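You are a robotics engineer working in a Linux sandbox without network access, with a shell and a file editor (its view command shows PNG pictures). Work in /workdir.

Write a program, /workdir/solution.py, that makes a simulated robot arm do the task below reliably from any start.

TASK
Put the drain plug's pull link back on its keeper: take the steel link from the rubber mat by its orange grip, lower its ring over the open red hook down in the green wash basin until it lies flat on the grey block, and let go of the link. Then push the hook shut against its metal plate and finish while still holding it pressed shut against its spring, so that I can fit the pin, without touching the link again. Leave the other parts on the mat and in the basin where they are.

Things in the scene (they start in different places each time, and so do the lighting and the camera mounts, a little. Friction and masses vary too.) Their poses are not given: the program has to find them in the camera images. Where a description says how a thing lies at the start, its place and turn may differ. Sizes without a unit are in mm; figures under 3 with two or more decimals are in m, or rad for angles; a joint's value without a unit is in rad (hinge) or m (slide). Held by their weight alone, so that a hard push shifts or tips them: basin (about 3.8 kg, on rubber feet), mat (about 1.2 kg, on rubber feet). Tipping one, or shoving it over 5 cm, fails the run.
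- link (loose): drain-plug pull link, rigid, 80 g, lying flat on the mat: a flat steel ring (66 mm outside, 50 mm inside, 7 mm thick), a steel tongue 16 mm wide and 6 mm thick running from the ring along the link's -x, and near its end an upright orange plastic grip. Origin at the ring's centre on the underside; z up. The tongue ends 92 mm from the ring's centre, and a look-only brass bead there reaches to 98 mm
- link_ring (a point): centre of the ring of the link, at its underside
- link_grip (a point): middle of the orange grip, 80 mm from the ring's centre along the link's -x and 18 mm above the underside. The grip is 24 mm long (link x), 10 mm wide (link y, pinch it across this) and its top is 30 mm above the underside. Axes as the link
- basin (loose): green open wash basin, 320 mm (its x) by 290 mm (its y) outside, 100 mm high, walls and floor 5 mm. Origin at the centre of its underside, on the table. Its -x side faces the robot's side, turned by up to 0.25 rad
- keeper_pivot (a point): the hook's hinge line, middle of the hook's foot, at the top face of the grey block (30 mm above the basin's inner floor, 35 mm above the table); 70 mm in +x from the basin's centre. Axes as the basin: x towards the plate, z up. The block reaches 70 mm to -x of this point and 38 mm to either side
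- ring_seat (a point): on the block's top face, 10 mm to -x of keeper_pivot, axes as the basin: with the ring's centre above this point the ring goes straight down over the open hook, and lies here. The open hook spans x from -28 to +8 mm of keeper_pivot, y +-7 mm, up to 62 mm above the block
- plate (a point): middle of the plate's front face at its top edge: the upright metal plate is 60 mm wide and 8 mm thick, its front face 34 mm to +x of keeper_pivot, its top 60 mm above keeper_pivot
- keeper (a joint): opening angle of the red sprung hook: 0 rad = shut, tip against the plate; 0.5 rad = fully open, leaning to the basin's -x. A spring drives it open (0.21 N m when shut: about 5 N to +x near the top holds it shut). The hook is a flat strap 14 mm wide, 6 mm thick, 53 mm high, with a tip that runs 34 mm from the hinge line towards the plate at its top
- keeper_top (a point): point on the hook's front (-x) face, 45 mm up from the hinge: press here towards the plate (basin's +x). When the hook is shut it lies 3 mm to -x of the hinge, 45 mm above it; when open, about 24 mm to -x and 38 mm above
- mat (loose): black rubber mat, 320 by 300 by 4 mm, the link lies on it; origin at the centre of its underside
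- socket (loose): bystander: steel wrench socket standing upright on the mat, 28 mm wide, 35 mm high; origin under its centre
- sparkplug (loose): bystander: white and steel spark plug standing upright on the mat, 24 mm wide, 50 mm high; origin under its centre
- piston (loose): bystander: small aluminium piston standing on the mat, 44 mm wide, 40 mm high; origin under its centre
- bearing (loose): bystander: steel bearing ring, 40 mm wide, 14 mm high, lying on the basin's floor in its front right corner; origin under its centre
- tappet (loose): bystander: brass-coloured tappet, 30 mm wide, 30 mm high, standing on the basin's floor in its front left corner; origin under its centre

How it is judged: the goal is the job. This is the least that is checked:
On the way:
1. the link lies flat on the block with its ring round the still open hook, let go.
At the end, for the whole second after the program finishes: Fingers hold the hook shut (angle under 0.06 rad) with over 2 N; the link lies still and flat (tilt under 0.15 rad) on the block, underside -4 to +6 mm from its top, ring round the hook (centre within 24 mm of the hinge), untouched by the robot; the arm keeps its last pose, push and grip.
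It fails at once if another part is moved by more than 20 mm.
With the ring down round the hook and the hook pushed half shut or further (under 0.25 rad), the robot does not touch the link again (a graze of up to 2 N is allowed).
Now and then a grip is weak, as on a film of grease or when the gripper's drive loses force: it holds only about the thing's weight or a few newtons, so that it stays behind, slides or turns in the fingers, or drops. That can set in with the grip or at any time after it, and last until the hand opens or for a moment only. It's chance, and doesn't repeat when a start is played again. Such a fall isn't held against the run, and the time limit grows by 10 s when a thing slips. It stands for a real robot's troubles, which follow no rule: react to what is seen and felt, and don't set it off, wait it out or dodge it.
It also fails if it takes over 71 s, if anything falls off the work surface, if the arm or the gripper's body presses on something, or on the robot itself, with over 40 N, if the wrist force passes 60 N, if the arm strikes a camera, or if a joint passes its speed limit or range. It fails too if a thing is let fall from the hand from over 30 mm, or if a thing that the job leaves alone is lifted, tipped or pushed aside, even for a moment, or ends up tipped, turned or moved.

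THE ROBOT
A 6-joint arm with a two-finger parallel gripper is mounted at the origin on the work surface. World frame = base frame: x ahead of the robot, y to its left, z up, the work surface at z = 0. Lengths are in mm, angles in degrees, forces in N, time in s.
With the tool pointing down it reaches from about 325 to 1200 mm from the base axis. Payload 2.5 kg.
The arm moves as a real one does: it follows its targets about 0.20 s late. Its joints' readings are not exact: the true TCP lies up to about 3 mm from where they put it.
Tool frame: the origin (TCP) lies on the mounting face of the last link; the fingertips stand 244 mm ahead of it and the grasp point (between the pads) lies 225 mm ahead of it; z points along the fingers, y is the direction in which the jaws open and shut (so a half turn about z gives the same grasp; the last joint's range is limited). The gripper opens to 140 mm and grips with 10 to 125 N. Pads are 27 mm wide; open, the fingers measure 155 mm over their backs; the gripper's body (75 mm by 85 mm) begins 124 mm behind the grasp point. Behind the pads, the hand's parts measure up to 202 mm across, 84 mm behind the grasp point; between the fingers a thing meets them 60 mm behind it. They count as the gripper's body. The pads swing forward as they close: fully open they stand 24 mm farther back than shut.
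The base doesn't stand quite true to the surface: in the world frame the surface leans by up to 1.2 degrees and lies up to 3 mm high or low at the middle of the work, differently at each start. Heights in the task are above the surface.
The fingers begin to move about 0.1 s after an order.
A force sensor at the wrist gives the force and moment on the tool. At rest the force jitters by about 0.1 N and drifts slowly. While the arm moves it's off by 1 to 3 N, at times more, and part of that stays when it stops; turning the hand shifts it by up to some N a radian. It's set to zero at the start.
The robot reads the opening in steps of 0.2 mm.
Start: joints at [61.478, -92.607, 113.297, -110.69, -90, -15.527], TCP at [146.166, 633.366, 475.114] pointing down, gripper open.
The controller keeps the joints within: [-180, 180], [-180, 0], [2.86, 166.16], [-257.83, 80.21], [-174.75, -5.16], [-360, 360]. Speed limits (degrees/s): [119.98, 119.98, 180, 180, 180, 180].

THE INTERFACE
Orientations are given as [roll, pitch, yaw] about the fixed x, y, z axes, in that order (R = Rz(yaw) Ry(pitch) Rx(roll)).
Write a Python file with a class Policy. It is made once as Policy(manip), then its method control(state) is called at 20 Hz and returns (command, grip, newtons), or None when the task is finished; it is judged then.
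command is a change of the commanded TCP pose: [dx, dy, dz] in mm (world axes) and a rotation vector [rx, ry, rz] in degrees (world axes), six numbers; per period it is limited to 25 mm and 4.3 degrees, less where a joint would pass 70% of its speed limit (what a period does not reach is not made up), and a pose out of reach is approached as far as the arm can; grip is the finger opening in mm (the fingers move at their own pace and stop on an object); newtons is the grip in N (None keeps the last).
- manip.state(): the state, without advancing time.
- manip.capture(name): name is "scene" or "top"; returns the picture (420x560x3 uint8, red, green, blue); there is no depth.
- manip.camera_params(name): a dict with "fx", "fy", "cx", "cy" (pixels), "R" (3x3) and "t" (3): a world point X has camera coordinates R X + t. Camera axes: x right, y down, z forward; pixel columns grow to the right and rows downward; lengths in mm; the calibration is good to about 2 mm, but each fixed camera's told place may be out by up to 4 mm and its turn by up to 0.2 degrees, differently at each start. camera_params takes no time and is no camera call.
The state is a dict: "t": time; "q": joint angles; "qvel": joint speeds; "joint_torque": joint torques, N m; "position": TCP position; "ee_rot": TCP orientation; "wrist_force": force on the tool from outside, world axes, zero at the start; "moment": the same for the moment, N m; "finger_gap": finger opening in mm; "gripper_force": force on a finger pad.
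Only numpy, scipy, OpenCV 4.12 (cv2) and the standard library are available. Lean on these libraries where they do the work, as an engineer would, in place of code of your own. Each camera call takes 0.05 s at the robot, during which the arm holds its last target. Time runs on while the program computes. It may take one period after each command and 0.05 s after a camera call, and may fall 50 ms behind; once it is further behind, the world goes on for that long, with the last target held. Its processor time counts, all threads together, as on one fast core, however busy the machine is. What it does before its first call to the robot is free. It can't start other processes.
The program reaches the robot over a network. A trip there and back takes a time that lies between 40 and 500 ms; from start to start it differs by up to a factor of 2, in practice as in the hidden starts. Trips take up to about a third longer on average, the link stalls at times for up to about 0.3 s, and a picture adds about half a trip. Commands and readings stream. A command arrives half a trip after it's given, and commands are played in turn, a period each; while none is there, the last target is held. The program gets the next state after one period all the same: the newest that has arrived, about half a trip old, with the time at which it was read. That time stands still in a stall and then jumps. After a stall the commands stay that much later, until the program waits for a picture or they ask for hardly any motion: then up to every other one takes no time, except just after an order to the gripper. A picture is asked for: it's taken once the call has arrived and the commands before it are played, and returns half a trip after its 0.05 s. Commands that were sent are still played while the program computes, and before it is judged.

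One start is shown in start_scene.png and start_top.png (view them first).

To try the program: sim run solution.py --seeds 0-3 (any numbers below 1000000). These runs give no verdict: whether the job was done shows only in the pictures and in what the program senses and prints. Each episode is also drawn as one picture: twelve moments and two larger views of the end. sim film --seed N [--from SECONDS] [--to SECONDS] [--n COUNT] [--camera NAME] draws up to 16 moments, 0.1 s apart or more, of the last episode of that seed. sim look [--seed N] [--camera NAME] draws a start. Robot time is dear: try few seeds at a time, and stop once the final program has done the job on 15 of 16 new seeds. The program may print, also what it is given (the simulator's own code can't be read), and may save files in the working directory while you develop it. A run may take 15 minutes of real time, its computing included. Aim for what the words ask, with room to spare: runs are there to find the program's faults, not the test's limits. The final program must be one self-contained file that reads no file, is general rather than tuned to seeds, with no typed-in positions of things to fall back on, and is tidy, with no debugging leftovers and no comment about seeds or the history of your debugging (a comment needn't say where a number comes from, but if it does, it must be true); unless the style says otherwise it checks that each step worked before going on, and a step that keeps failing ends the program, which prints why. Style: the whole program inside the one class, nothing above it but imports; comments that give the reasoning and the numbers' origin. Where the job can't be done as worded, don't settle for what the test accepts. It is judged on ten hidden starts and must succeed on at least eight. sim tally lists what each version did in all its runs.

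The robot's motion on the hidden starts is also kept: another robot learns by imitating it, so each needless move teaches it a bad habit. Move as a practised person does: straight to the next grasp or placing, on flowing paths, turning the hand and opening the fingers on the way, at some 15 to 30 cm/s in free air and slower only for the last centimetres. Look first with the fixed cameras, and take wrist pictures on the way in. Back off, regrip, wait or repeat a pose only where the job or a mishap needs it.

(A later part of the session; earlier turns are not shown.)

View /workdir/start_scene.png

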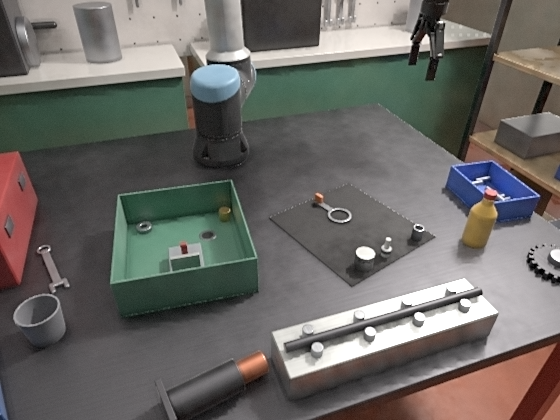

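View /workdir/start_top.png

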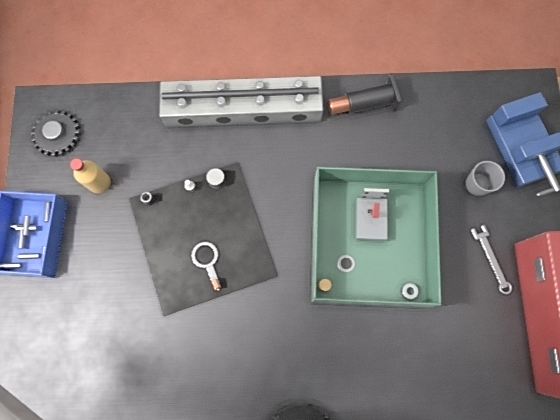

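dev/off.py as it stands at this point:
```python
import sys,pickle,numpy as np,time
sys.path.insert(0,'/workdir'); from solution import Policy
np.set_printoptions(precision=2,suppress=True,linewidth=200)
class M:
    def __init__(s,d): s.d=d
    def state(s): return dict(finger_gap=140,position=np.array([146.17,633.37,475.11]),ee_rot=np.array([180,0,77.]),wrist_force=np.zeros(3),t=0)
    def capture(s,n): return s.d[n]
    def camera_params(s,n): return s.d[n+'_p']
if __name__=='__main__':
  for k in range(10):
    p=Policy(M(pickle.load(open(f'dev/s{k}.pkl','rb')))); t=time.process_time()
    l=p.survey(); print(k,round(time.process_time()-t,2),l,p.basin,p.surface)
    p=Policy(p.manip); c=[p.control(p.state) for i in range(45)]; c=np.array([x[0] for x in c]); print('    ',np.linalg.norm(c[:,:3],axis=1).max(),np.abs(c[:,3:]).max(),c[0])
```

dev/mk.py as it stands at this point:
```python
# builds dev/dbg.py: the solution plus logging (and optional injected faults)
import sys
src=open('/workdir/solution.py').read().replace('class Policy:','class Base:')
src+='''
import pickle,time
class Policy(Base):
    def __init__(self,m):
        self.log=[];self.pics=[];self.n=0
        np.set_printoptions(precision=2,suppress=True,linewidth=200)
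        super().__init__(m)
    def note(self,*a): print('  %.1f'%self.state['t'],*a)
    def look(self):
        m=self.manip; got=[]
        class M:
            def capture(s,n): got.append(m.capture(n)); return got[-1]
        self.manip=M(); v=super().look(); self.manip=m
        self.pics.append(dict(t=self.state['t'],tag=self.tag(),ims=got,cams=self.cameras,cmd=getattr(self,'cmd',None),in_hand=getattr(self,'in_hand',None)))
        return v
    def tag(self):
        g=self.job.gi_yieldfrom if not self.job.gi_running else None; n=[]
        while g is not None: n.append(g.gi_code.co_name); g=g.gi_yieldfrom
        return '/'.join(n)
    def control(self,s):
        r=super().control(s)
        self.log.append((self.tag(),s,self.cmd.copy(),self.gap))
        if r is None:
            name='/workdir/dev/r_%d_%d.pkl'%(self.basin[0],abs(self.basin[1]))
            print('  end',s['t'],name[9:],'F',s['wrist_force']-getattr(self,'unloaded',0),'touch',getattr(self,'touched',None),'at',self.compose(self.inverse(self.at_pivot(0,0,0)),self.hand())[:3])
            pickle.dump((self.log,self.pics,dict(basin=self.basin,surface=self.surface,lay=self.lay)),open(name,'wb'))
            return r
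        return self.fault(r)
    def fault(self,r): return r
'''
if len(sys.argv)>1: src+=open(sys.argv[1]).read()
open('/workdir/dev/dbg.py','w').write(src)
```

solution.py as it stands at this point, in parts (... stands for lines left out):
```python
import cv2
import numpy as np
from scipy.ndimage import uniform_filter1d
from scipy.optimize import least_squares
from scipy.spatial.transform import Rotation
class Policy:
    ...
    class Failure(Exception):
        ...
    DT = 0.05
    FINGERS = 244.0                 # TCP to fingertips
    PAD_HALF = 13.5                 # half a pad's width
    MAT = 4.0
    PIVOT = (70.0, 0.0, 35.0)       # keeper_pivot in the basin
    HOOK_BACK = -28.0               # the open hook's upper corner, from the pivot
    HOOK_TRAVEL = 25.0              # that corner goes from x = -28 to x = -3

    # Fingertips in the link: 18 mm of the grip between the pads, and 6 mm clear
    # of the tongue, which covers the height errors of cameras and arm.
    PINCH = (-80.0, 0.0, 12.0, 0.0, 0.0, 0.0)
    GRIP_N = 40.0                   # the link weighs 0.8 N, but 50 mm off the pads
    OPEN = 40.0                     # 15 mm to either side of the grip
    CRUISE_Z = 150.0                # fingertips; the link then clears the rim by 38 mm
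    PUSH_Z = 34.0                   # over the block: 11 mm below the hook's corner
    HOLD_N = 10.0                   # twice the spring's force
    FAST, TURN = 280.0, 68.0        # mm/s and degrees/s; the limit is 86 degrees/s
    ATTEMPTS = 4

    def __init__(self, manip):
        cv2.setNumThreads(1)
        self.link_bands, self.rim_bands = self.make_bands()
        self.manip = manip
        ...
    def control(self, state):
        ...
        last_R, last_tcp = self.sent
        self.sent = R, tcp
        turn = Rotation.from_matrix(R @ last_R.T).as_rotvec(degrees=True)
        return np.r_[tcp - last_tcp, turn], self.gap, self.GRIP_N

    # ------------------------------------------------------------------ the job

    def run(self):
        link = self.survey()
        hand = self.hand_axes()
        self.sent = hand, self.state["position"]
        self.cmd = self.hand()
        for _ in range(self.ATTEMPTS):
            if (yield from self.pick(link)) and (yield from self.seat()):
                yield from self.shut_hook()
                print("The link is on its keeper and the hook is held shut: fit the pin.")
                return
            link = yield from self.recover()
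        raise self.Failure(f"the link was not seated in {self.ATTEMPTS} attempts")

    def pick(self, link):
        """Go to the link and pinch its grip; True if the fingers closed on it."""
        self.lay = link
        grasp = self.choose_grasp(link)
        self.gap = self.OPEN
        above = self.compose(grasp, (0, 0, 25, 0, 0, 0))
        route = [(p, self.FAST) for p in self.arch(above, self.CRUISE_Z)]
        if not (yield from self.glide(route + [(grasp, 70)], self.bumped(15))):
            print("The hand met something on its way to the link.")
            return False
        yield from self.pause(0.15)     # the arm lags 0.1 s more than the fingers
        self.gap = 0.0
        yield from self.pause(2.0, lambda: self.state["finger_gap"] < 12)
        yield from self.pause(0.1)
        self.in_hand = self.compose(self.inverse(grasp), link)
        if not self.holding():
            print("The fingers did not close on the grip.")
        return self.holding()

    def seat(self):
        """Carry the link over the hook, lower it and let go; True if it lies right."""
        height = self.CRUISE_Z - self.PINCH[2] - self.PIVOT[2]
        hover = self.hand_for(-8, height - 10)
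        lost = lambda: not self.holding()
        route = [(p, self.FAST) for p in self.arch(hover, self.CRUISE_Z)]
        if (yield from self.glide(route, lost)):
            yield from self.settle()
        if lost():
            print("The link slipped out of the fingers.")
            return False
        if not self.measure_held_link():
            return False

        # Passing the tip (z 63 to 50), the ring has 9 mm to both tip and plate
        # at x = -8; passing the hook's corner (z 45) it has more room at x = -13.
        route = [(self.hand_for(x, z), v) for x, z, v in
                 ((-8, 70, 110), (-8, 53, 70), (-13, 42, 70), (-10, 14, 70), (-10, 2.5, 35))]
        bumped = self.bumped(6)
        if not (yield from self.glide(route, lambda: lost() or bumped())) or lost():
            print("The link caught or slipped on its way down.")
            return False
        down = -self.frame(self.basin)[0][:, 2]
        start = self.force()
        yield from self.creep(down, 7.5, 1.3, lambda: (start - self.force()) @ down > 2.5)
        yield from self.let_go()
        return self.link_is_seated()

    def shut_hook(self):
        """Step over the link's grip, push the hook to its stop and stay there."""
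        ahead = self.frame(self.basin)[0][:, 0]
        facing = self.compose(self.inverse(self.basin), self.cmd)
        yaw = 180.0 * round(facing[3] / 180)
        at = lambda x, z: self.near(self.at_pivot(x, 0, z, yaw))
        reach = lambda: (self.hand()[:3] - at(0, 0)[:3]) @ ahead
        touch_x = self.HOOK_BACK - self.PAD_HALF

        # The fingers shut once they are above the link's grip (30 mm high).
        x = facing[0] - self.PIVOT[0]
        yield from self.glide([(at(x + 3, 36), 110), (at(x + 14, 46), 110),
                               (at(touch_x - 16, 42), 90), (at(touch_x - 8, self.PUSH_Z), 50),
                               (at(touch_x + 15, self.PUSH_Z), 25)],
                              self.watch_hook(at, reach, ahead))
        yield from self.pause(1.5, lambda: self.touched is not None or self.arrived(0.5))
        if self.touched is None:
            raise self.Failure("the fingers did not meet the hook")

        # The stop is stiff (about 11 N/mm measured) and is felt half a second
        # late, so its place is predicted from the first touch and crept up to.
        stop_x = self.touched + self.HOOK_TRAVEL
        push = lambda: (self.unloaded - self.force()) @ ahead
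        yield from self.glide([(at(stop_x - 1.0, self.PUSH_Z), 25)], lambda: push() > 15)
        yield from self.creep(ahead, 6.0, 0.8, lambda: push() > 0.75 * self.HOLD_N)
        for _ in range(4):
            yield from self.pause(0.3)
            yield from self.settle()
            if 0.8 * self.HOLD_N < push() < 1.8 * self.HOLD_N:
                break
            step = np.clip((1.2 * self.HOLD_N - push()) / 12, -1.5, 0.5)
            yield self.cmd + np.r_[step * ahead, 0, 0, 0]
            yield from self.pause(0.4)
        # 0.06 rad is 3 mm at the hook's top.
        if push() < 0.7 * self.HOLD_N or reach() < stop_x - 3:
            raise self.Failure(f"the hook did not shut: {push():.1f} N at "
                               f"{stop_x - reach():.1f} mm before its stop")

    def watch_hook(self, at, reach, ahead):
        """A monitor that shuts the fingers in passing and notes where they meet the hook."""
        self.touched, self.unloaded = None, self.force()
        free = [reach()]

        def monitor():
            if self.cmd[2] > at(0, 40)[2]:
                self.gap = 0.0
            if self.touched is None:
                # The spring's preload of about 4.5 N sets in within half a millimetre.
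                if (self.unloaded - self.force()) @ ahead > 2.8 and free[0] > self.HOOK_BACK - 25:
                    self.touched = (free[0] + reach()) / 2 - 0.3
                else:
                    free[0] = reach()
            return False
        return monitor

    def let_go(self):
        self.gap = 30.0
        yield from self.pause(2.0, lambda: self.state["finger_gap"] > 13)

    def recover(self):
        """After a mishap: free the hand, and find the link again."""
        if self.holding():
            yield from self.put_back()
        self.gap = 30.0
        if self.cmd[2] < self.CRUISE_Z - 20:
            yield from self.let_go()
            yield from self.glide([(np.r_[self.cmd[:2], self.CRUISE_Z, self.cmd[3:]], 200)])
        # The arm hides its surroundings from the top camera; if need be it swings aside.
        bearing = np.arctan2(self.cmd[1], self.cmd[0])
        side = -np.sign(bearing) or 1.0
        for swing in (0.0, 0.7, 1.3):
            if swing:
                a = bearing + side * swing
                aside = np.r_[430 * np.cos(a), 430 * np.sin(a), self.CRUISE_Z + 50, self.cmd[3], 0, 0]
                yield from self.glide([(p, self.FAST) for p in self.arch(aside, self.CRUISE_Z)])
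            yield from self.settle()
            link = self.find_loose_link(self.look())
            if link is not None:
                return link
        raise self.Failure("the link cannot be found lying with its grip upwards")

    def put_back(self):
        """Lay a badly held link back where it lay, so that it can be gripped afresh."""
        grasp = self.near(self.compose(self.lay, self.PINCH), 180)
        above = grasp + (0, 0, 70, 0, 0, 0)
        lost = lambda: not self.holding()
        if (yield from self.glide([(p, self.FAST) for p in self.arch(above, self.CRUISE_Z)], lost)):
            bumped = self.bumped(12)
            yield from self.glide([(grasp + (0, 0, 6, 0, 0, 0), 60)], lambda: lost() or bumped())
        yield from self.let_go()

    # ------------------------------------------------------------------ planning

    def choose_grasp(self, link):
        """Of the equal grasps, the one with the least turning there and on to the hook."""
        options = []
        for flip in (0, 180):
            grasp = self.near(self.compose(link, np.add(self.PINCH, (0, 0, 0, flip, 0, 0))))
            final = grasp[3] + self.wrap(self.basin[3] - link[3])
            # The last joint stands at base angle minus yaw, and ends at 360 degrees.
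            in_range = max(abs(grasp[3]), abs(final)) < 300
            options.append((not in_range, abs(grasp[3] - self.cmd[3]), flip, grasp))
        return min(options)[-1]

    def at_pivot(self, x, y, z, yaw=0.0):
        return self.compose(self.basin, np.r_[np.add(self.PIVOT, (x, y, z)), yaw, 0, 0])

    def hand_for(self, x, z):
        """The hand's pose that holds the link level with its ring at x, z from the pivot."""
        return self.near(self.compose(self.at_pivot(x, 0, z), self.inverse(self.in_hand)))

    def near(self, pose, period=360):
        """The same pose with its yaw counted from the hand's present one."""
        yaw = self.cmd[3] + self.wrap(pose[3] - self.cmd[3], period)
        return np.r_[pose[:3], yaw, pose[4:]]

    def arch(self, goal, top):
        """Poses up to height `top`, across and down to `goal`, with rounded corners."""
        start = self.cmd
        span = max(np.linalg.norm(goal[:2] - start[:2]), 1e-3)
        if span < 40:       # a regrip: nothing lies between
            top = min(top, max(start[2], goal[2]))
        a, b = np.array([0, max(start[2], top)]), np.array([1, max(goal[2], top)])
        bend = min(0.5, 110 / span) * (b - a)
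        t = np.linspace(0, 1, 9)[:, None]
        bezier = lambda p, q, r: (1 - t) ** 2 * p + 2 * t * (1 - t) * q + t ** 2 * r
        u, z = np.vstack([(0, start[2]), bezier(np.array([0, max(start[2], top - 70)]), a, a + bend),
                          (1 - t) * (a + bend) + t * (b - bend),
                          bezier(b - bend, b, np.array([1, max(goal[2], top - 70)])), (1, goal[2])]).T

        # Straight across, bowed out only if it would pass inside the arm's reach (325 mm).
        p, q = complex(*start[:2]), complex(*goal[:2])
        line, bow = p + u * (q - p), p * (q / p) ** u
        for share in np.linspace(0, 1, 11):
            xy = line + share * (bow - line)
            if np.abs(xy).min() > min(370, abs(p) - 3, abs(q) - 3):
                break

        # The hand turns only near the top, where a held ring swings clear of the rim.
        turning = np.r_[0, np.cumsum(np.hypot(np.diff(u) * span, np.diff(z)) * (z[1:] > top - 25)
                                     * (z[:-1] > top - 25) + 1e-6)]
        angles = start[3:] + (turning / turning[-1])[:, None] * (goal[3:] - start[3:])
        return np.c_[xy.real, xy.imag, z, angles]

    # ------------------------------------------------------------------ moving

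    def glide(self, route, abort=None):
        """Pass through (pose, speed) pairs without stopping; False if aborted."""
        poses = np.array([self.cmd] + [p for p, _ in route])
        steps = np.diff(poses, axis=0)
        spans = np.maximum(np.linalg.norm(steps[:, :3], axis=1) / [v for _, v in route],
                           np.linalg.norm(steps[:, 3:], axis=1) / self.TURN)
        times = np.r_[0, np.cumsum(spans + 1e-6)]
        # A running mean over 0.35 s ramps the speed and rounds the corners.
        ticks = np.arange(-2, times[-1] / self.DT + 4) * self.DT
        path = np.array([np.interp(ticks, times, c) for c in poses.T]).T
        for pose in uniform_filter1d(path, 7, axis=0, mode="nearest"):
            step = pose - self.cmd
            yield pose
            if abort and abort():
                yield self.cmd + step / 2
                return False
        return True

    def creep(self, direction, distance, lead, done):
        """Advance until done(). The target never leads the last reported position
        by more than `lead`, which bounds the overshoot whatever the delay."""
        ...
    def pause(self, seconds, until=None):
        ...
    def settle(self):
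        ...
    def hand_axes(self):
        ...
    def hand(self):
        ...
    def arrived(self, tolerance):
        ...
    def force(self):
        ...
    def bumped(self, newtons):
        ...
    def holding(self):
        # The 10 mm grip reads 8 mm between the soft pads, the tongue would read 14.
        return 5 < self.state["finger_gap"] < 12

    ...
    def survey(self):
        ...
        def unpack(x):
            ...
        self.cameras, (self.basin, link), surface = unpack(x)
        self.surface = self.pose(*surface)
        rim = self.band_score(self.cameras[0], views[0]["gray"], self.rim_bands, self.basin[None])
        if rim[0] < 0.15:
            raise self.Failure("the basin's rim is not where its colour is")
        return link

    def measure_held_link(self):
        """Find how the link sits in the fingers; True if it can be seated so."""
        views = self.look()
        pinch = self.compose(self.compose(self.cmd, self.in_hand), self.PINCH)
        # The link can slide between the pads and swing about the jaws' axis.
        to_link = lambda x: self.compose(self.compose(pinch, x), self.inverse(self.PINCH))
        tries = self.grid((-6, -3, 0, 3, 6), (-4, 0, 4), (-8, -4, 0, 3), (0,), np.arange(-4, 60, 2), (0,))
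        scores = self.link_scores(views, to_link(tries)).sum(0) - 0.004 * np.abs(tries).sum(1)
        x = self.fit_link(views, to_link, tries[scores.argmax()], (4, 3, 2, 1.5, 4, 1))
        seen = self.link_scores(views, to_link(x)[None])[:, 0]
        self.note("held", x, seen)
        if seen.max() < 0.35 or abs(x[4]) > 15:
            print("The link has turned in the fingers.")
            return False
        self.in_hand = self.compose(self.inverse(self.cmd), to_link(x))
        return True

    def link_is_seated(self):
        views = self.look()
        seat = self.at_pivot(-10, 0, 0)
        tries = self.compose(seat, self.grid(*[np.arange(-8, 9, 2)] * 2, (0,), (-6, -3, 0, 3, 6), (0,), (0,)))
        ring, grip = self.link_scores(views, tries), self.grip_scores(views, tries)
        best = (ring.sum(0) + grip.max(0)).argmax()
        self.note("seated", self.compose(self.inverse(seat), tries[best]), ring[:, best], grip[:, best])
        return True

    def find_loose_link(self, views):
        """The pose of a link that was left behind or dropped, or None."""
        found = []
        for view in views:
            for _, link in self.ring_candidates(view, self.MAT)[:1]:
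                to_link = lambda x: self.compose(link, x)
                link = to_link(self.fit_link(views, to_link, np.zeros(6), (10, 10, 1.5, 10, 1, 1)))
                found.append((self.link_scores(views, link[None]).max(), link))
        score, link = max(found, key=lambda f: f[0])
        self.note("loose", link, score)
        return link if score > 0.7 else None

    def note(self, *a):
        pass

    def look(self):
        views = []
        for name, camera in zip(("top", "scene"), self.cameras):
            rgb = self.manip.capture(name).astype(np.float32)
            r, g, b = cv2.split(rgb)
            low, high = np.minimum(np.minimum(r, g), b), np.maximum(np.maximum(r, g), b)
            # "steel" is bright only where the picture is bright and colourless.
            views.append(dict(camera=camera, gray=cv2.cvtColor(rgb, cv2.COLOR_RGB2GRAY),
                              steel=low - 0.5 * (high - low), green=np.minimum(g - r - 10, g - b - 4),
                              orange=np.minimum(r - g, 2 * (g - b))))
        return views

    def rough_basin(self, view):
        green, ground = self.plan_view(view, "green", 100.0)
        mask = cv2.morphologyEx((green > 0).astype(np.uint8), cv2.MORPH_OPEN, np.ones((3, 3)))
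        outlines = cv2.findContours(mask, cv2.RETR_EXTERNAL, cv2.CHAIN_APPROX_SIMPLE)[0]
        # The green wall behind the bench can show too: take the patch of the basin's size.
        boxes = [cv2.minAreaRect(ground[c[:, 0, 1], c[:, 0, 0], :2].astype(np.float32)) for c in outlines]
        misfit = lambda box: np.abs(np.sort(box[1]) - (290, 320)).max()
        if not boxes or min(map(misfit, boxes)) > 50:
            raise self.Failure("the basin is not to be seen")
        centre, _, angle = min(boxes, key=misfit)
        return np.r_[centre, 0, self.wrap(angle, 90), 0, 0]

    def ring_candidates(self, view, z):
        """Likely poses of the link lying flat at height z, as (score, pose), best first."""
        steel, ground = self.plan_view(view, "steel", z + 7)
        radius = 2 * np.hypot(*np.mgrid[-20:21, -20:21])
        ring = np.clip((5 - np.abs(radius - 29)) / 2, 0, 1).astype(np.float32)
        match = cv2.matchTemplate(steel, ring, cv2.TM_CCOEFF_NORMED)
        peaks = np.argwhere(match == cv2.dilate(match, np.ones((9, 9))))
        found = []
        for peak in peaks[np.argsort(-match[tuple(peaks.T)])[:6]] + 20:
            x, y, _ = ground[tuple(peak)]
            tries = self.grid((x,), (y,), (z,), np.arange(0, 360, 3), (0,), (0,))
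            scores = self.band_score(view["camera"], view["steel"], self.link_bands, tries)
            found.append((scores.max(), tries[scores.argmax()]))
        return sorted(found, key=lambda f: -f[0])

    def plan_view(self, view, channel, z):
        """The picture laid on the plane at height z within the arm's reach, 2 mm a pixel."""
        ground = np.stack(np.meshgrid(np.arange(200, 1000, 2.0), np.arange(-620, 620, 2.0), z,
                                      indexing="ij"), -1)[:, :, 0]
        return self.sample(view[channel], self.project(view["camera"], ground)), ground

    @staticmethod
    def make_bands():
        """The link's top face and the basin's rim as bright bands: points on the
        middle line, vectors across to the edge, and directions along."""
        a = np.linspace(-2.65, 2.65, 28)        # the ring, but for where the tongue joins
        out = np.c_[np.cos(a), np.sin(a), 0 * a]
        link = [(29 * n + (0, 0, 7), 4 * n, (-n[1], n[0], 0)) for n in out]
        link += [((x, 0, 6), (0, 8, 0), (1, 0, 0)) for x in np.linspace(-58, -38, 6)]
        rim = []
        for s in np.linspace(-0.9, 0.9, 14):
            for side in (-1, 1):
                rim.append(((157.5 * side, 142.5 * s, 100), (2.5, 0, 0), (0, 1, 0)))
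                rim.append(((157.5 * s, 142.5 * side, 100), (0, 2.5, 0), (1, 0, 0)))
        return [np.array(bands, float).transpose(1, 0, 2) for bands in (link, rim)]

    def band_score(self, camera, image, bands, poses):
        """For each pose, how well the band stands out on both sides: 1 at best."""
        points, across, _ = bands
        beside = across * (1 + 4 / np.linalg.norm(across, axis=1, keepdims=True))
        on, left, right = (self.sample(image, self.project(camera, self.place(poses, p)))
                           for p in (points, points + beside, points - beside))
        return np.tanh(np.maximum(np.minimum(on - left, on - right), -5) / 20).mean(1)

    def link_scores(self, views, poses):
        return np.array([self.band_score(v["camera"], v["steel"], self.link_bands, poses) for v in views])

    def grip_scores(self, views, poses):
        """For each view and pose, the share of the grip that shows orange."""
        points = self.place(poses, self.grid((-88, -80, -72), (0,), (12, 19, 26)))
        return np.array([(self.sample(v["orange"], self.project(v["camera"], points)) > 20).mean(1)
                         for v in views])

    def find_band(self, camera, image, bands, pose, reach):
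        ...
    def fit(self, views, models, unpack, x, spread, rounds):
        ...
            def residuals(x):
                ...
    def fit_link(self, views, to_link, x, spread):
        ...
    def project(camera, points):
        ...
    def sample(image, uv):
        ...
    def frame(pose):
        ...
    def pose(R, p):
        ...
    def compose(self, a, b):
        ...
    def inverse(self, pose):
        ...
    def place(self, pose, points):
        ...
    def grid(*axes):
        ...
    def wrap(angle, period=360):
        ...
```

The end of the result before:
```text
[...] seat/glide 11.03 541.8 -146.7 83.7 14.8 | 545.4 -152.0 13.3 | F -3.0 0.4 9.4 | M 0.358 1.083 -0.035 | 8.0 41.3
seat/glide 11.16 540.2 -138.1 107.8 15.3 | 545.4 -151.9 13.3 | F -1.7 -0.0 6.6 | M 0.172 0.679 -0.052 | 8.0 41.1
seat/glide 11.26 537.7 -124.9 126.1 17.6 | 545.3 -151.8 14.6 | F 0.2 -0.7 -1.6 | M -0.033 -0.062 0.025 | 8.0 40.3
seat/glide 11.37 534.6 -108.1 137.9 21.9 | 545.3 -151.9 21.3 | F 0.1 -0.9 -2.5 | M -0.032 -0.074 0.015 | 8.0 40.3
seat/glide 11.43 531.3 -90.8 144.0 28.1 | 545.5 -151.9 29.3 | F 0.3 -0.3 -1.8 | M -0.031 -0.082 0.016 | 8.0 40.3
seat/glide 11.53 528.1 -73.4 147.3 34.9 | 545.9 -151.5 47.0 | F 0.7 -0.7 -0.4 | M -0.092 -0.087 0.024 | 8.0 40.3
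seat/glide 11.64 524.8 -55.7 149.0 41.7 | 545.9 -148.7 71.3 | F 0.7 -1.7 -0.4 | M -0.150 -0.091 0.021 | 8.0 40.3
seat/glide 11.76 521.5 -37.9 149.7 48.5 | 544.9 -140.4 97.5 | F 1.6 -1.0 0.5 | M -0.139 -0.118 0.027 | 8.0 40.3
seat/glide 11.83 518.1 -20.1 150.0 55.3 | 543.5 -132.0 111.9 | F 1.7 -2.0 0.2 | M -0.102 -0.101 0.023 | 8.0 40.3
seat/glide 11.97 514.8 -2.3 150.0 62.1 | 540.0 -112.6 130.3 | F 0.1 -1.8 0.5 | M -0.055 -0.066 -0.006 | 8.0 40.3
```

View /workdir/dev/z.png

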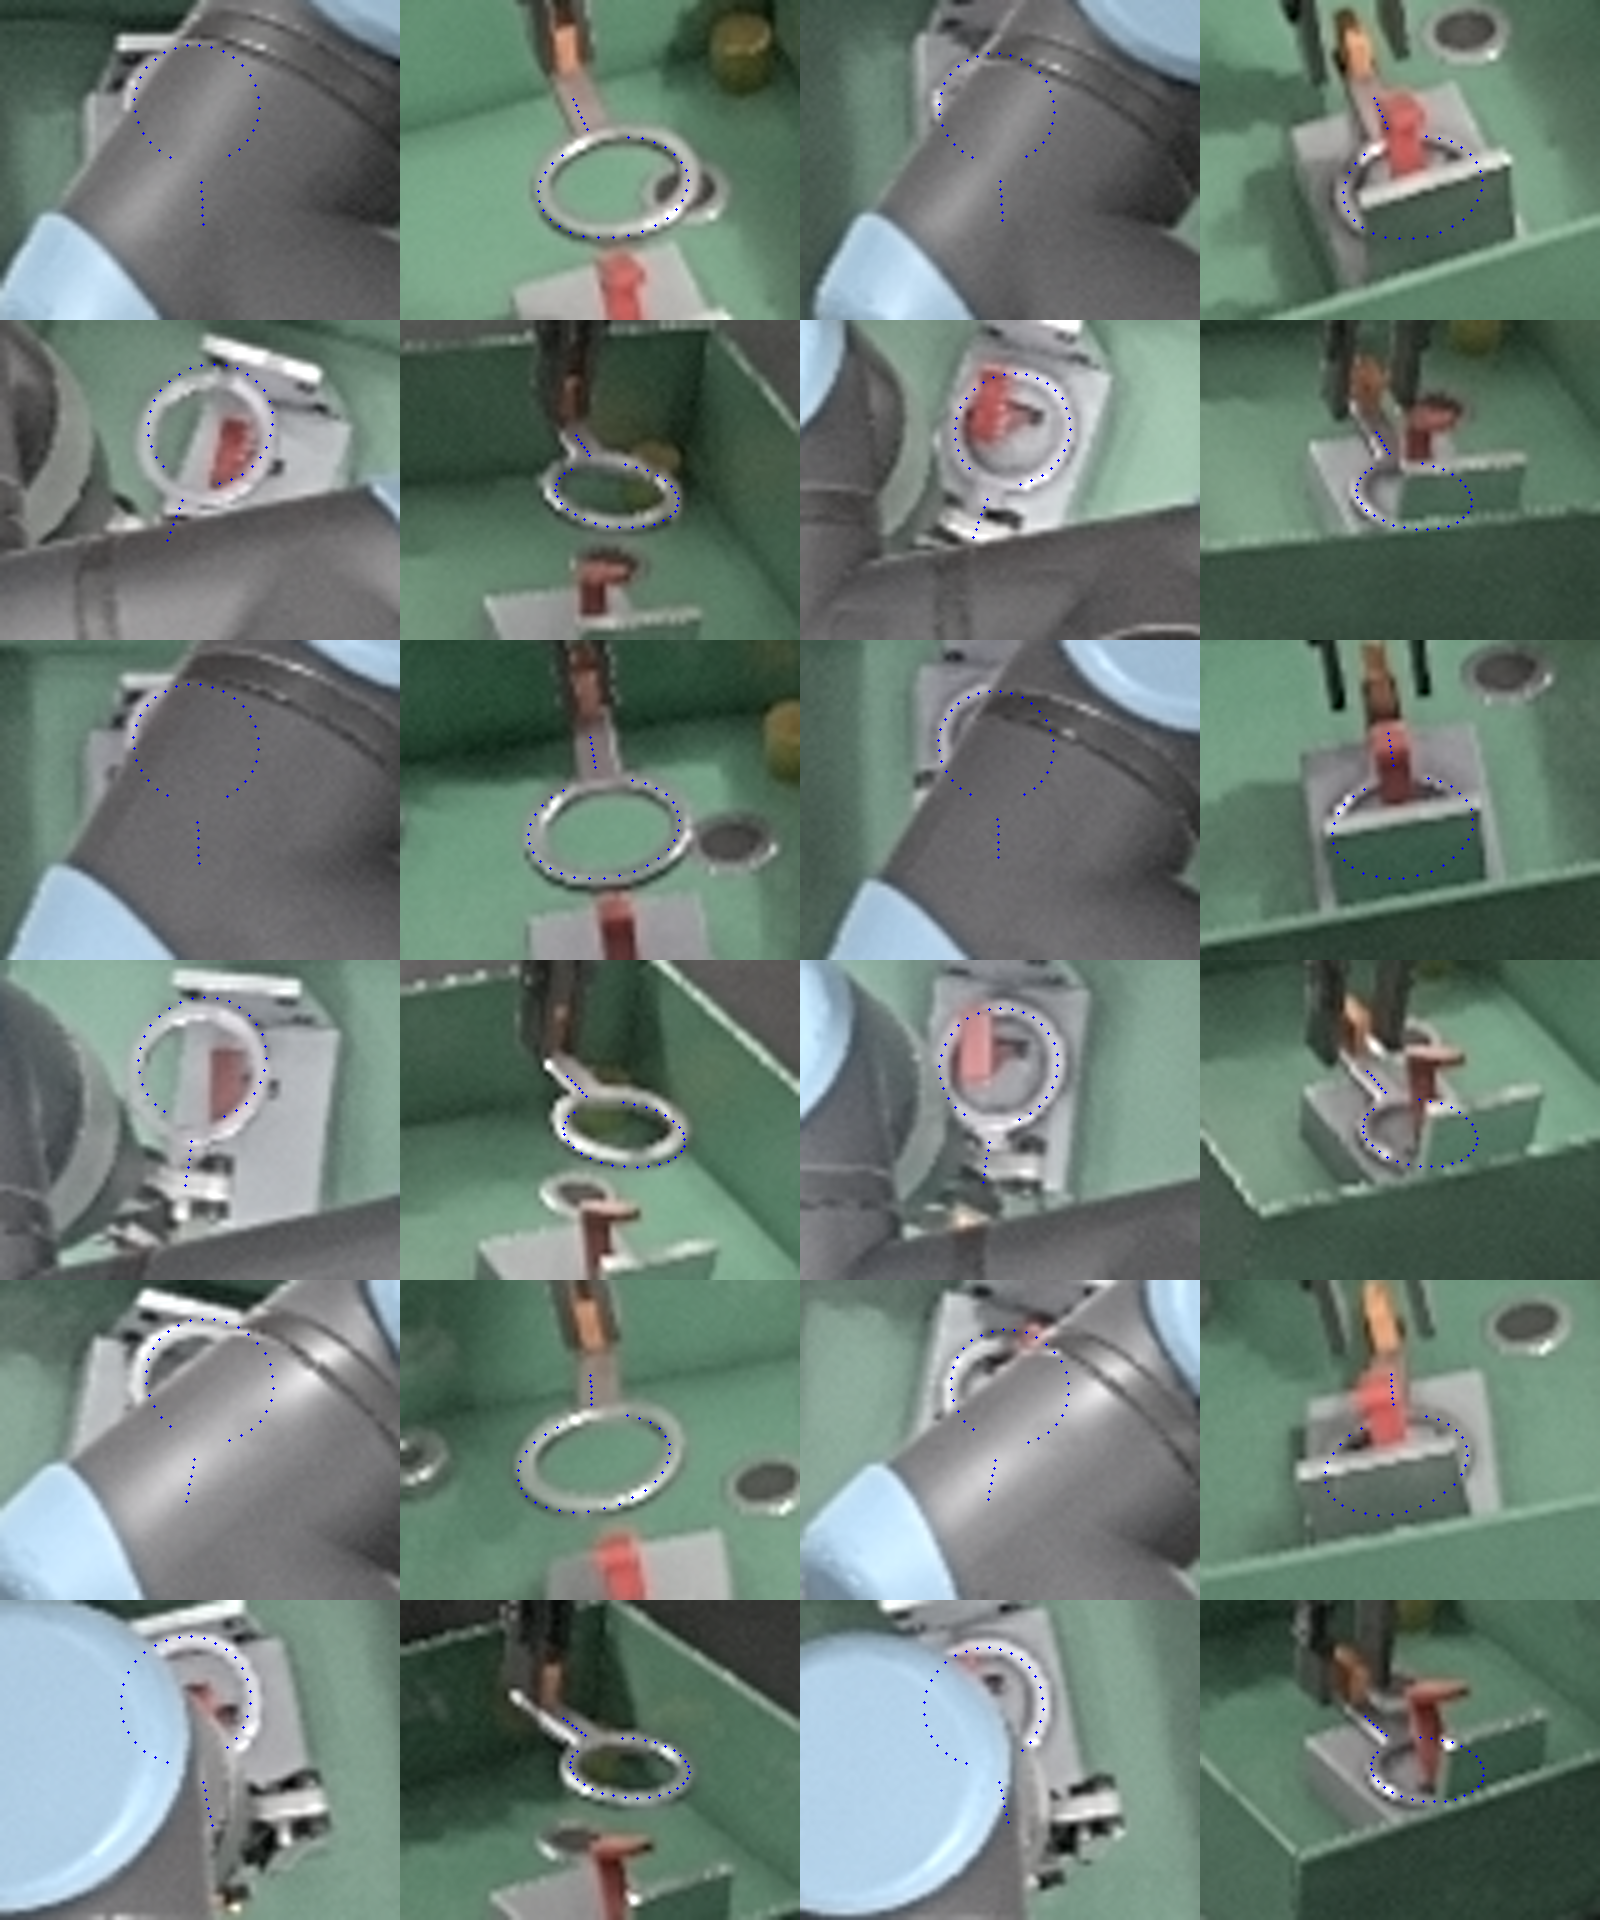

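```bash
cd /workdir; python3 - <<'E'
import re
s=open('solution.py').read()
def between(a,b,new):
    global s
    i=s.index(a); j=s.index(b,i); s=s[:i]+new+s[j:]
s=s.replace('''    GRIP_N = 40.0                   # the link weighs 0.8 N, but 50 mm off the pads
''','''    GRIP_N = 25.0                   # ample for 0.8 N, yet the link yields in a hard contact
''')
s=s.replace('''    FAST, TURN''','''    LEVER = 0.345                   # wrist moment per newton at the fingertips, measured
    FAST, TURN''')
between('    def run(self):','    # ------------------------------------------------------------------ planning','''    def run(self):
        link = self.survey()
        self.sent = self.hand_axes(), self.state["position"]
        self.cmd = self.hand()
        for _ in range(self.ATTEMPTS):
            if (yield from self.pick(link)) and (yield from self.seat()):
                yield from self.shut_hook(self.step_over_grip())
                break
            link = yield from self.recover()
            if self.lies_right(link):
                yield from self.shut_hook(self.return_to_hook())
                break
        else:
            raise self.Failure(f"the link was not seated in {self.ATTEMPTS} attempts")
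        print("The link is on its keeper and the hook is held shut: fit the pin.")

    def pick(self, link):
        """Go to the link and pinch its grip; True if the fingers closed on it."""
        self.lay = link
        grasp, self.in_hand, self.gap = self.choose_grasp(link)
        above = self.near(self.compose(grasp, (0, 0, 25, 0, 0, 0)), grasp)
        route = self.arch(above) + [(grasp, 70)]
        if not (yield from self.glide(route, self.bumped(12))):
            print("The hand met something on its way to the link.")
            return False
        yield from self.pause(0.1)      # the arm lags 0.1 s more than the fingers
        self.gap = 0.0
        yield from self.pause(1.5, self.firm)
        if not self.firm():
            print("The fingers have no firm hold of the grip.")
            yield from self.let_go()
        return self.firm()

    def seat(self):
        """Bring the ring over the hook, lower it and let go; True if it lies right."""
        if self.round_hook(self.lay):
            # Regripped on the hook: level it where it is, rather than lift it off.
            level = max(self.from_pivot(self.lay)[2] + 4, 12)
            lowered = yield from self.lower(level, doubt=5)
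        else:
            lowered = (yield from self.carry()) and (yield from self.thread())
        if not lowered:
            return False
        yield from self.let_go()
        if not self.grip_is_home():
            print("The link is not seen on its seat.")
            return False
        return True

    def carry(self):
        # A grip that weakens at the lift is given up while the link has no way to fall.
        start = self.cmd
        lifting = lambda: np.linalg.norm((self.hand() - start)[:3]) < 40
        slipped = lambda: not (self.firm() if lifting() else self.holding())
        if not (yield from self.glide(self.arch(self.hand_for(-8, self.HOVER)), slipped)):
            print("The link is slipping out of the fingers.")
            return False
        return True

    def thread(self):
        """Look at the held ring above the hook, line it up and lower it onto the block."""
        doubt = 2.5
        for _ in range(3):
            yield from self.settle()
            swing = self.measure_held_link() if self.holding() else None
            if swing is None or not self.holding():
                print("The link has left its place in the fingers.")
                return False
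            if abs(swing) > 5:
                print(f"The link has swung by {swing:.0f} degrees; levelling it.")
                doubt = 6.0
            elif (yield from self.lower(70, doubt)):
                return True
            if not self.holding():
                return False
            yield from self.glide([(self.hand_for(-8, self.HOVER), 100)])
        return False

    def lower(self, z, doubt):
        """From z above the block down to touch it; `doubt` is the height's likely error."""
        # Passing the hook's tip (z 63 to 50), the ring has 9 mm to both tip and plate
        # at x = -8; passing the hook's corner (z 45) it has more room at x = -13.
        heights, offsets = (14, 42, 53), (-10, -13, -8)
        route = [(self.hand_for(np.interp(h, heights, offsets), h), 100 if h == z else 70)
                 for h in [z] + [h for h in heights[::-1] if h < z]]
        route.append((self.hand_for(-10, doubt), 35))
        if self.round_hook(self.lay):
            yield from self.glide(route[:1])
            yield from self.settle()
            route = route[1:]
        start, bumped = self.force(), self.bumped(6)
        if not (yield from self.glide(route, lambda: bumped() or not self.holding())):
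            print("The link caught or slipped on its way down.")
            return False
        touching = lambda: (self.force() - start)[2] > 3 or not self.holding()
        yield from self.creep(np.array([0, 0, -1.0]), 2 * doubt + 2.5, 1.3, touching)
        return self.holding()

    def let_go(self):
        self.gap = self.spread
        yield from self.pause(2.0, lambda: self.state["finger_gap"] > 18)

    def step_over_grip(self):
        """From astride the link's grip (30 mm high) to the gap between it and the hook."""
        x = self.from_pivot(self.cmd)[0]
        return [(self.pusher(x + 3, 36), 110), (self.pusher(x + 14, 46), 110),
                (self.pusher(-58, 42), 90)]

    def return_to_hook(self):
        self.gap = 0.0
        return self.arch(self.pusher(-53, 75)) + [(self.pusher(-53, 42), 90)]

    def shut_hook(self, approach):
        """Push the hook to its stop with the edge of the shut fingers, and stay there."""
        _, side, _ = self.frame(self.basin)[0].T
        ahead = np.cross(side, (0, 0, 1))
        reach = lambda: self.from_pivot(self.hand())[0]
        # The moment shows a push at the fingertips with far less drift than the force.
        moment = lambda: self.state["moment"] @ side / self.LEVER
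        unloaded, free_x, touch_x = moment(), -np.inf, None
        push = lambda: moment() - unloaded
        expected_x = self.HOOK_BACK - self.PAD_HALF

        def watch():
            nonlocal free_x, touch_x, unloaded
            if self.from_pivot(self.cmd)[2] > 40:
                self.gap = 0.0
            if reach() < expected_x - 12 or self.from_pivot(self.hand())[2] > 43:
                unloaded += 0.3 * push()
            if touch_x is None and push() < 2.5:
                free_x = reach()
            elif touch_x is None and reach() > expected_x - 9:
                # The spring's 4.5 N sets in within half a millimetre.
                touch_x = (max(free_x, reach() - 8) + reach()) / 2 - 0.3
            return push() > 15

        yield from self.glide(approach + [(self.pusher(expected_x - 8, self.PUSH_Z), 50),
                                          (self.pusher(expected_x + 17, self.PUSH_Z), 30)], watch)
        yield from self.pause(1.5, lambda: watch() or touch_x is not None)
        if touch_x is None:
            raise self.Failure("the fingers did not meet the hook")

        # The stop is stiff (11 N/mm measured) and is felt half a second late, so
        # its place is predicted from the first touch, and the last of it is crept.
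        stop_x = touch_x + self.HOOK_TRAVEL
        self.touched = touch_x
        yield from self.glide([(self.pusher(stop_x - 0.8, self.PUSH_Z), 25)], watch)
        yield from self.creep(ahead, 6.0, 0.9, lambda: push() > 0.75 * self.HOLD_N)
        for _ in range(4):
            yield from self.pause(0.6)
            if 0.8 * self.HOLD_N < push() < 1.8 * self.HOLD_N:
                break
            step = np.clip((1.2 * self.HOLD_N - push()) / 11, -1.5, 0.5)
            yield self.cmd + np.r_[step * ahead, 0, 0, 0]
            yield from self.pause(0.3)
        if push() < 0.7 * self.HOLD_N or reach() < stop_x - 3:      # 3 mm is 0.06 rad
            raise self.Failure(f"the hook did not shut: {push():.1f} N at "
                               f"{stop_x - reach():.1f} mm before its stop")

    # ------------------------------------------------------------------ mishaps

    def recover(self):
        """Free the hand, and find the link again."""
        if self.holding():
            yield from self.set_down()
        self.gap = self.spread
        route = [(np.r_[self.cmd[:2], max(self.cmd[2], self.CRUISE_Z), self.cmd[3], 0, 0], 200)]
        # The arm hides its surroundings from the top camera; if need be it swings aside.
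        bearing = np.arctan2(self.cmd[1], self.cmd[0])
        for swing in (0.0, -0.75, 0.75):
            if swing:
                a = bearing + swing * np.copysign(1, bearing)
                route = self.arch(np.r_[430 * np.cos(a), 430 * np.sin(a), 200, self.cmd[3], 0, 0])
            yield from self.glide(route)
            yield from self.settle()
            link = self.find_loose_link(self.look())
            if link is not None:
                break
        else:
            raise self.Failure("the link cannot be found")
        if self.frame(link)[0][2, 2] < 0.5:
            raise self.Failure("the link has fallen with its grip downwards")
        return link

    def set_down(self):
        """Lay a badly held link down to grip it afresh: back where it lay if that is
        near, else on the basin's free floor in front of the block."""
        spot = self.compose(self.basin, (-42, 0, 5, 0, 0, 0))
        pinch = np.add(self.PINCH, (0, 0, 4, 180 * round(self.in_hand[3] / 180), 0, 0))
        back = self.near(self.compose(self.lay, pinch))
        if np.linalg.norm((back - self.cmd)[:2]) < 80:
            route = [(back + (0, 0, min(40, max(self.cmd[2] - back[2], 0)), 0, 0, 0), 150), (back, 60)]
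        else:
            goal = self.near(self.compose(spot, pinch))
            route = self.arch(goal + (0, 0, 70, 0, 0, 0)) + [(goal, 60)]
        bumped = self.bumped(15)
        yield from self.glide(route, lambda: bumped() or not self.holding())
        yield from self.let_go()

''')
between('    def choose_grasp','    def arch','''    def choose_grasp(self, link):
        """The hand's pose on the grip, the link's pose in the hand, and the opening.

        Upright and with the least turning if possible; near the basin's walls or the
        keeper, where a dropped link may lie, the hand leans and opens less.
        """
        options = []
        for gap, flip, pitch, roll in self.grid((self.OPEN, 24), (0, 180), (0, -15, 15, -30, 30),
                                                (0, -10, 10, -20, 20)):
            pinch = self.compose(np.add(self.PINCH, (0, 0, abs(pitch) / 8, 0, 0, 0)), (0, 0, 0, flip, pitch, 0))
            grasp = self.near(self.compose(self.compose(link, pinch), (0, 0, 0, 0, 0, roll)))
            final = grasp[3] + self.wrap(self.basin[3] - link[3])
            # The last joint stands at the base's angle minus the yaw, and ends at 360 degrees.
            if max(abs(grasp[3]), abs(final)) > 300 or np.hypot(*grasp[4:]) > 40:
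                continue
            cost = (abs(grasp[3] - self.cmd[3]) / 10 + np.hypot(*grasp[4:]) + abs(pitch) / 2
                    + 2 * abs(roll) + (self.OPEN - gap) + 20 * max(6 - self.clearance(grasp, gap), 0))
            options.append((cost, grasp, self.inverse(pinch), gap))
            if cost < 9.1:      # upright, clear, and within a quarter turn
                break
        if options:
            _, grasp, in_hand, self.spread = min(options, key=lambda o: o[0])
            if self.clearance(grasp, self.spread) > 0:
                return grasp, in_hand, self.spread
        raise self.Failure("the link lies where the fingers cannot get at its grip")

    def clearance(self, hand, gap):
        """The least distance from the hand to the basin's walls, the plate and the hook."""
        up = np.arange(0, 150, 5.0)
        half_x = np.interp(up, (60, 70, 135, 143), (self.PAD_HALF, 20, 20, 40))
        half_y = gap / 2 + np.interp(up, (0, 45, 65, 105, 143), (8, 12, 26, 50, 50))
        points = np.vstack([np.c_[a * half_x, b * half_y, up] for a, b in self.grid((-1, 0, 1), (-1, -0.5, 0.5, 1))])
        points = self.place(self.compose(self.inverse(self.basin), hand), points)
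        boxes = np.array([(157.5, 0, 0, 2.5, 145, 100), (-157.5, 0, 0, 2.5, 145, 100),
                          (0, 142.5, 0, 160, 2.5, 100), (0, -142.5, 0, 160, 2.5, 100),
                          (108, 0, 0, 4, 30, 95), (60, 0, 0, 18, 7, 97)])       # centres, half sizes
        outside = np.abs(points[:, None] - boxes[:, :3]) - boxes[:, 3:]
        return outside.max(-1).min()

    def at_pivot(self, x, z, yaw=0.0):
        return self.compose(self.basin, np.r_[np.add(self.PIVOT, (x, 0, z)), yaw, 0, 0])

    def from_pivot(self, pose):
        return self.compose(self.inverse(self.at_pivot(0, 0)), pose)

    def round_hook(self, link):
        """Whether the open hook's strap passes through the ring."""
        strap = self.place(self.at_pivot(0, 0), np.linspace((2, 0, -4), (-25, 0, 46), 26))
        x, y, z = self.place(self.inverse(link), strap).T
        return bool(np.any((np.hypot(x, y) < 25) & (np.abs(z - 3.5) < 3)))

    def lies_right(self, link):
        x, y, z, yaw, pitch, roll = self.from_pivot(link)
        return np.hypot(x, y) < 22 and abs(z) < 4 and abs(yaw) < 30 and np.hypot(pitch, roll) < 5

    def hand_for(self, x, z):
        """The hand's pose that holds the link level with its ring at x, z from the pivot."""
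        return self.near(self.compose(self.at_pivot(x, z), self.inverse(self.in_hand)))

    def pusher(self, x, z):
        """The upright hand at x, z from the pivot, with its jaws across the hook."""
        return self.near(self.at_pivot(x, z, 180 * round(self.from_pivot(self.cmd)[3] / 180)))

    def near(self, pose, other=None):
        """The same pose with its yaw counted from another's, by default the hand's."""
        yaw = (self.cmd if other is None else other)[3]
        return np.r_[pose[:3], yaw + self.wrap(pose[3] - yaw), pose[4:]]

''')
s=s.replace('''    def arch(self, goal, top):
        """Poses up to height `top`, across and down to `goal`, with rounded corners."""
        start = self.cmd
''','''    def arch(self, goal):
        """A route up to the cruising height, across and down, with rounded corners."""
        start, top = self.cmd, self.CRUISE_Z
''').replace("        return np.c_[xy.real, xy.imag, z, angles]","        return [(pose, self.FAST) for pose in np.c_[xy.real, xy.imag, z, angles]]")
s=s.replace('''    PUSH_Z =''','''    HOVER = 90.0                    # ring over the block for the look: 28 mm above the hook
    PUSH_Z =''')
s=s.replace('''        # The 10 mm grip reads 8 mm between the soft pads, the tongue would read 14.
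        return 5 < self.state["finger_gap"] < 12
''','''        # The 10 mm grip reads 8 to 10 mm between the soft pads.
        return 5 < self.state["finger_gap"] < 12

    def firm(self):
        return self.holding() and self.state["gripper_force"] > 0.6 * self.GRIP_N
''')
between('    def measure_held_link','    def rough_basin','''    def measure_held_link(self):
        """Find how the link sits in the fingers. Returns how far it has swung since it
        was last known, or None if it is not seen or hangs too steeply to be levelled."""
        views = self.look()
        pinch = self.compose(self.compose(self.cmd, self.in_hand), self.PINCH)
        # Camera and arm errors shift the link; a slip also swings it about the jaws' axis.
        to_link = lambda x: self.compose(self.compose(pinch, x), self.inverse(self.PINCH))
        tries = self.grid((-8, -4, 0, 4, 8), (-4, 0, 4), (-8, -4, 0, 4), (0,), np.arange(-15, 60, 3), (0,))
        scores = self.link_scores(views, to_link(tries)).sum(0) - 0.004 * np.abs(tries).sum(1)
        x = tries[scores.argmax()]
        x = self.fit_link(views, to_link, x, (4, 3, 1.5, 1.5, 2, 1) if abs(x[4]) < 7 else (5, 3, 5, 2, 30, 1))
        in_hand = self.compose(self.inverse(self.cmd), to_link(x))
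        self.note("held", x, self.link_scores(views, to_link(x)[None])[:, 0])
        if self.link_scores(views, to_link(x)[None]).max() < 0.45 or abs(in_hand[4]) > 40:
            return None
        self.in_hand = in_hand
        return x[4]

    def grip_is_home(self):
        """Whether the let-go link's grip stands where it does when the link is seated."""
        tries = self.compose(self.at_pivot(-10, 0), self.grid((-5, 0, 5), (-5, 0, 5), (0,), (0,), (0,), (0,)))
        g = self.grip_scores(self.look(["scene"]), tries).max()
        self.note("home", g)
        return g > 0.6

    def find_loose_link(self, views):
        """The pose of a link that was left behind or dropped, or None if unsure."""
        def score(poses):
            sunk = np.maximum(-3 - self.place(poses, self.link_bands[0][::4])[..., 2].min(1), 0)
            return (self.link_scores(views, poses, True).sum(0)
                    + 0.3 * self.grip_scores(views, poses).sum(0) - 0.05 * sunk)

        # Guesses: flat on each level where a ring shows, and any way round an orange spot.
        guesses = [np.array([pose for view in views for z in (2, self.PIVOT[2])
                             for _, pose in self.ring_candidates(view, z)])]
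        turns = self.grid((0,), (0,), (0,), np.arange(0, 360, 6), np.arange(-48, 49, 12), (-30, 0, 30, 180))
        around = self.compose(turns, (80, 0, -18, 0, 0, 0))
        guesses += [around + np.r_[spot, 0, 0, 0] for spot in self.orange_spots(views)]
        link = self.anneal(score, guesses)

        # Most falls end flat, and then the known level is worth a second camera.
        x, y, z = self.compose(self.inverse(self.basin), link)[:3]
        inside = abs(x) < 160 and abs(y) < 145
        level = (self.PIVOT[2] if z > 20 else 5) if inside else (self.MAT if z > 0 else 1)
        poses = []
        for start, spread in ((np.r_[link[:2], level, link[3], 0, 0], (10, 10, 1, 10, 0.5, 0.5)), (link, [5] * 6)):
            to_link = lambda x: self.compose(start, x)
            poses.append(to_link(self.fit_link(views, to_link, np.zeros(6), spread)))
        poses = np.array(poses + [link])
        best = (score(poses) + (0.12, 0.04, 0)).argmax()
        ring, grip = self.link_scores(views, poses, True)[:, best], self.grip_scores(views, poses)[:, best]
        self.note("loose", poses[best], self.from_pivot(poses[best]), best, ring, grip, score(poses))
        sure = (best == 0 and ring.max() > 0.75) or (ring.max() > 0.4 and (ring + 0.3 * grip).min() > 0.3)
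        return poses[best] if sure else None

    def anneal(self, score, groups):
        """The best pose found by a shrinking random search from each group's best guesses."""
        random = np.random.default_rng(0)
        winners = []
        for poses in groups:
            for size in (1.0, 0.8, 0.6, 0.4, 0.25):
                best = poses[np.argsort(-score(poses))[:24]]
                steps = size * random.normal(0, (3, 3, 4, 3, 5, 10), (24 * 30, 6))
                poses = np.r_[best, self.compose(np.tile(best, (30, 1)), steps)]
            winners.append(poses[score(poses).argmax()])
        return winners[score(np.array(winners)).argmax()]

    def orange_spots(self, views):
        """Points where the grip may be: small orange patches that both cameras
        agree on, and each other one of the top camera's at a lying grip's height."""
        rays = []
        for view in views:
            c = view["camera"]
            _, _, stats, centres = cv2.connectedComponentsWithStats((view["orange"] > 25).astype(np.uint8))
            uv = centres[(stats[:, cv2.CC_STAT_AREA] > 7) & (stats[:, cv2.CC_STAT_AREA] < 200)]
            directions = np.c_[(uv - (c["cx"], c["cy"])) / (c["fx"], c["fy"]), np.ones(len(uv))] @ c["R"]
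            rays.append((-c["R"].T @ c["t"], directions))
        (eye, directions), (other_eye, others) = rays
        spots = []
        for d in directions:
            line = eye + (np.arange(8, 130, 2.0)[:, None] - eye[2]) * d / d[2]
            miss = np.full(len(line), 7.0)
            for o in others:
                miss = np.minimum(miss, np.linalg.norm(np.cross(line - other_eye, o), axis=1) / np.linalg.norm(o))
            spot = line[miss.argmin() if miss.min() < 7 else 7]
            if np.linalg.norm(spot[:2] - self.cmd_lost[:2]) < 350:
                spots.append(spot)
        return spots

    def note(self, *a):
        pass

    def look(self, names=("top", "scene")):
        views = []
        for name in names:
            rgb = self.manip.capture(name).astype(np.float32)
            r, g, b = cv2.split(rgb)
            low, high = np.minimum(np.minimum(r, g), b), np.maximum(np.maximum(r, g), b)
            # "steel" is bright only where the picture is bright and colourless.
            views.append(dict(camera=self.cameras[name == "scene"], gray=cv2.cvtColor(rgb, cv2.COLOR_RGB2GRAY),
                              steel=low - 0.5 * (high - low), green=np.minimum(g - r - 10, g - b - 4),
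                              orange=np.minimum(r - g, 2 * (g - b))))
        return views

''')
s=s.replace('''        self.gap = self.spread
        route = [(np''','''        self.gap = self.spread
        self.cmd_lost = self.hand()
        route = [(np''')
between('    def band_score','    def grip_scores','''    def band_score(self, camera, image, bands, poses, or_dark=False):
        """For each pose, how well the band stands out on both sides: 1 at best."""
        points, across, _ = bands
        beside = across * (1 + 4 / np.linalg.norm(across, axis=1, keepdims=True))
        probes = self.place(poses, np.r_[points, points + beside, points - beside])
        on, left, right = np.split(self.sample(image, self.project(camera, probes)), 3, axis=1)
        return np.max([np.tanh(np.maximum(np.minimum(sign * (on - left), sign * (on - right)), -5) / 20).mean(1)
                       for sign in ((1, -1) if or_dark else (1,))], axis=0)

    def link_scores(self, views, poses, or_dark=False):
        return np.array([self.band_score(v["camera"], v["steel"], self.link_bands, poses, or_dark)
                         for v in views])

''')
open('solution.py','w').write(s)
s=open('dev/mk.py').read()
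s=s.replace("def look(self):","def look(self,*a):").replace("super().look()","super().look(*a)").replace("'F',s['wrist_force']-getattr(self,'unloaded',0),","'F',s['wrist_force'],").replace("self.at_pivot(0,0,0)","self.at_pivot(0,0)").replace("in_hand=getattr(self,'in_hand',None)","in_hand=getattr(self,'in_hand',None),lost=getattr(self,'cmd_lost',None)")
open('dev/mk.py','w').write(s)
E
cat > dev/f1.py <<'E'
    k=0;done=False
    def fault(self,r):
        cmd,gap,N=r
        if not self.done and gap==0 and self.tag().startswith('seat'):
            self.k+=1
            rng=np.random.default_rng(int(self.basin[0]*10)); t0=rng.integers(15,100); dur=rng.choice([3,1000])
            if self.k==t0: print('  FAULT',self.state['t'],self.tag(),dur,self.from_pivot(self.cmd))
            if t0<=self.k<t0+dur: gap=9.9
        elif self.k: self.done=True
        return cmd,gap,N
E
OMP_NUM_THREADS=1 python3 dev/off.py | tail -4; python3 dev/mk.py dev/f1.py; sim run dev/dbg.py --seeds 10-13 | grep -v drawn
```

```text
8 0.11 [ 412.21 -296.39    4.    327.11    0.      0.  ] [426.79 191.95   0.     8.16   0.     0.  ] [ 0.01 -0.    1.89 -0.    0.34  0.04]
     14.023840408425423 1.04221641726868 [ 1.37 -1.45 -0.17  0.    0.    0.14]
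9 0.11 [570.97 284.39   4.    94.74   0.     0.  ] [ 491.53 -264.4     0.      7.84    0.      0.  ] [ 0.02  0.    4.21 -0.    0.49 -0.29]
     14.02840228638096 0.4199862490576917 [ 1.42 -1.39 -0.27 -0.    0.    0.06]
seed 10: ran (20.14 s, 0.08 s of it while the program computed)
  peaks (forces smoothed over 0.04 s; joint_speed as a share of its limit): {'wrist_N': 14.15, 'joint_speed': 0.43}
  printed:
      9.1 held [-4.83  3.59  0.26 -0.35 -0.14 -0.04] [0.06 1.  ]
      FAULT 10.175 seat/thread/lower/glide 1000 [-86.36  -1.2   95.15   0.12   0.05   0.01]
      12.9 home 0.6666666666666666
    The link is on its keeper and the hook is held shut: fit the pin.
      end 18.55 dev/r_474_186.pkl F [-10.24   1.72   7.83] touch -39.66041167462991 at [-14.7    0.05  33.72]
seed 11: ran (25.61 s, 0.09 s of it while the program computed)
  peaks (forces smoothed over 0.04 s; joint_speed as a share of its limit): {'wrist_N': 21.38, 'joint_speed': 0.31}
  printed:
      FAULT 6.9167 seat/thread/settle/pause 3 [-88.   0. 102. 180.   0.   0.]
      7.5 held [-7.45 -2.85 -3.09 -0.2  13.77 -0.78] [0.56 0.99]
    The link has swung by 14 degrees; levelling it.
      9.5 held [ 0.01  0.31  0.23 -0.25  1.3  -0.04] [0.93 1.  ]
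      16.9 home 1.0
    The link is on its keeper and the hook is held shut: fit the pin.
      end 23.9917 dev/r_526_297.pkl F [-9.99  1.83  7.93] touch -35.529078092219365 at [-9.49  0.03 33.81]
seed 12: ran (36.93 s, 1.16 s of it while the program computed)
  peaks (forces smoothed over 0.04 s; joint_speed as a share of its limit): {'wrist_N': 50.16, 'joint_speed': 0.45}
  printed:
      FAULT 5.7667 seat/carry/glide 1000 [-120.52   52.56  113.56  177.23    0.      0.  ]
      7.7 held [ 7.49  2.73 -1.48  2.1  12.88  0.13] [-0.15  0.11]
    The link has left its place in the fingers.
      10.1 loose [ 535.77 -101.89    4.35   -7.15   -0.32    0.13] [-130.04    3.38  -30.65    2.06   -0.32    0.13] 0 [-0.13  0.99] [0. 1.] [1.16 1.18 1.2 ]
    The link is slipping out of the fingers.
      16.4 loose [ 569.1  -104.6    31.68   -6.87   -4.67   -1.92] [-96.71   6.05  -3.32   2.34  -4.67  -1.92] 2 [0.03 0.76] [0. 1.] [0.94 1.02 1.09]
      19.4 loose [542.69 -98.68   3.93  -6.4   -0.11   0.13] [-123.73    7.66  -31.07    2.81   -0.11    0.13] 0 [0.97 0.73] [0.89 1.  ] [2.26 2.25 2.37]
      25.1 held [ 0.58  3.11 -0.81 -0.16 -0.79 -0.06] [-0.05  0.97]
      30.4 home 1.0
    The link is on its keeper and the hook is held shut: fit the pin.
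      end 35.3917 dev/r_594_114.pkl F [-10.62   1.33   7.31] touch -38.82851332247121 at [-14.48   0.04  33.73]
seed 13: stopped at 10.22 s: the force at the wrist passed 60 N (10.22 s, 0.08 s of it while the program computed)
  peaks (forces smoothed over 0.04 s; joint_speed as a share of its limit): {'wrist_N': 61.13, 'joint_speed': 0.48}
  printed:
      FAULT 5.2833 seat/carry/glide 3 [ -7.62 374.65 111.87  21.7    0.     0.  ]
      8.3 held [ 6.18 -2.94  0.59 -0.97 -1.42 -0.14] [ 0.1  -0.09]
    The link has left its place in the fingers.
4 run
```

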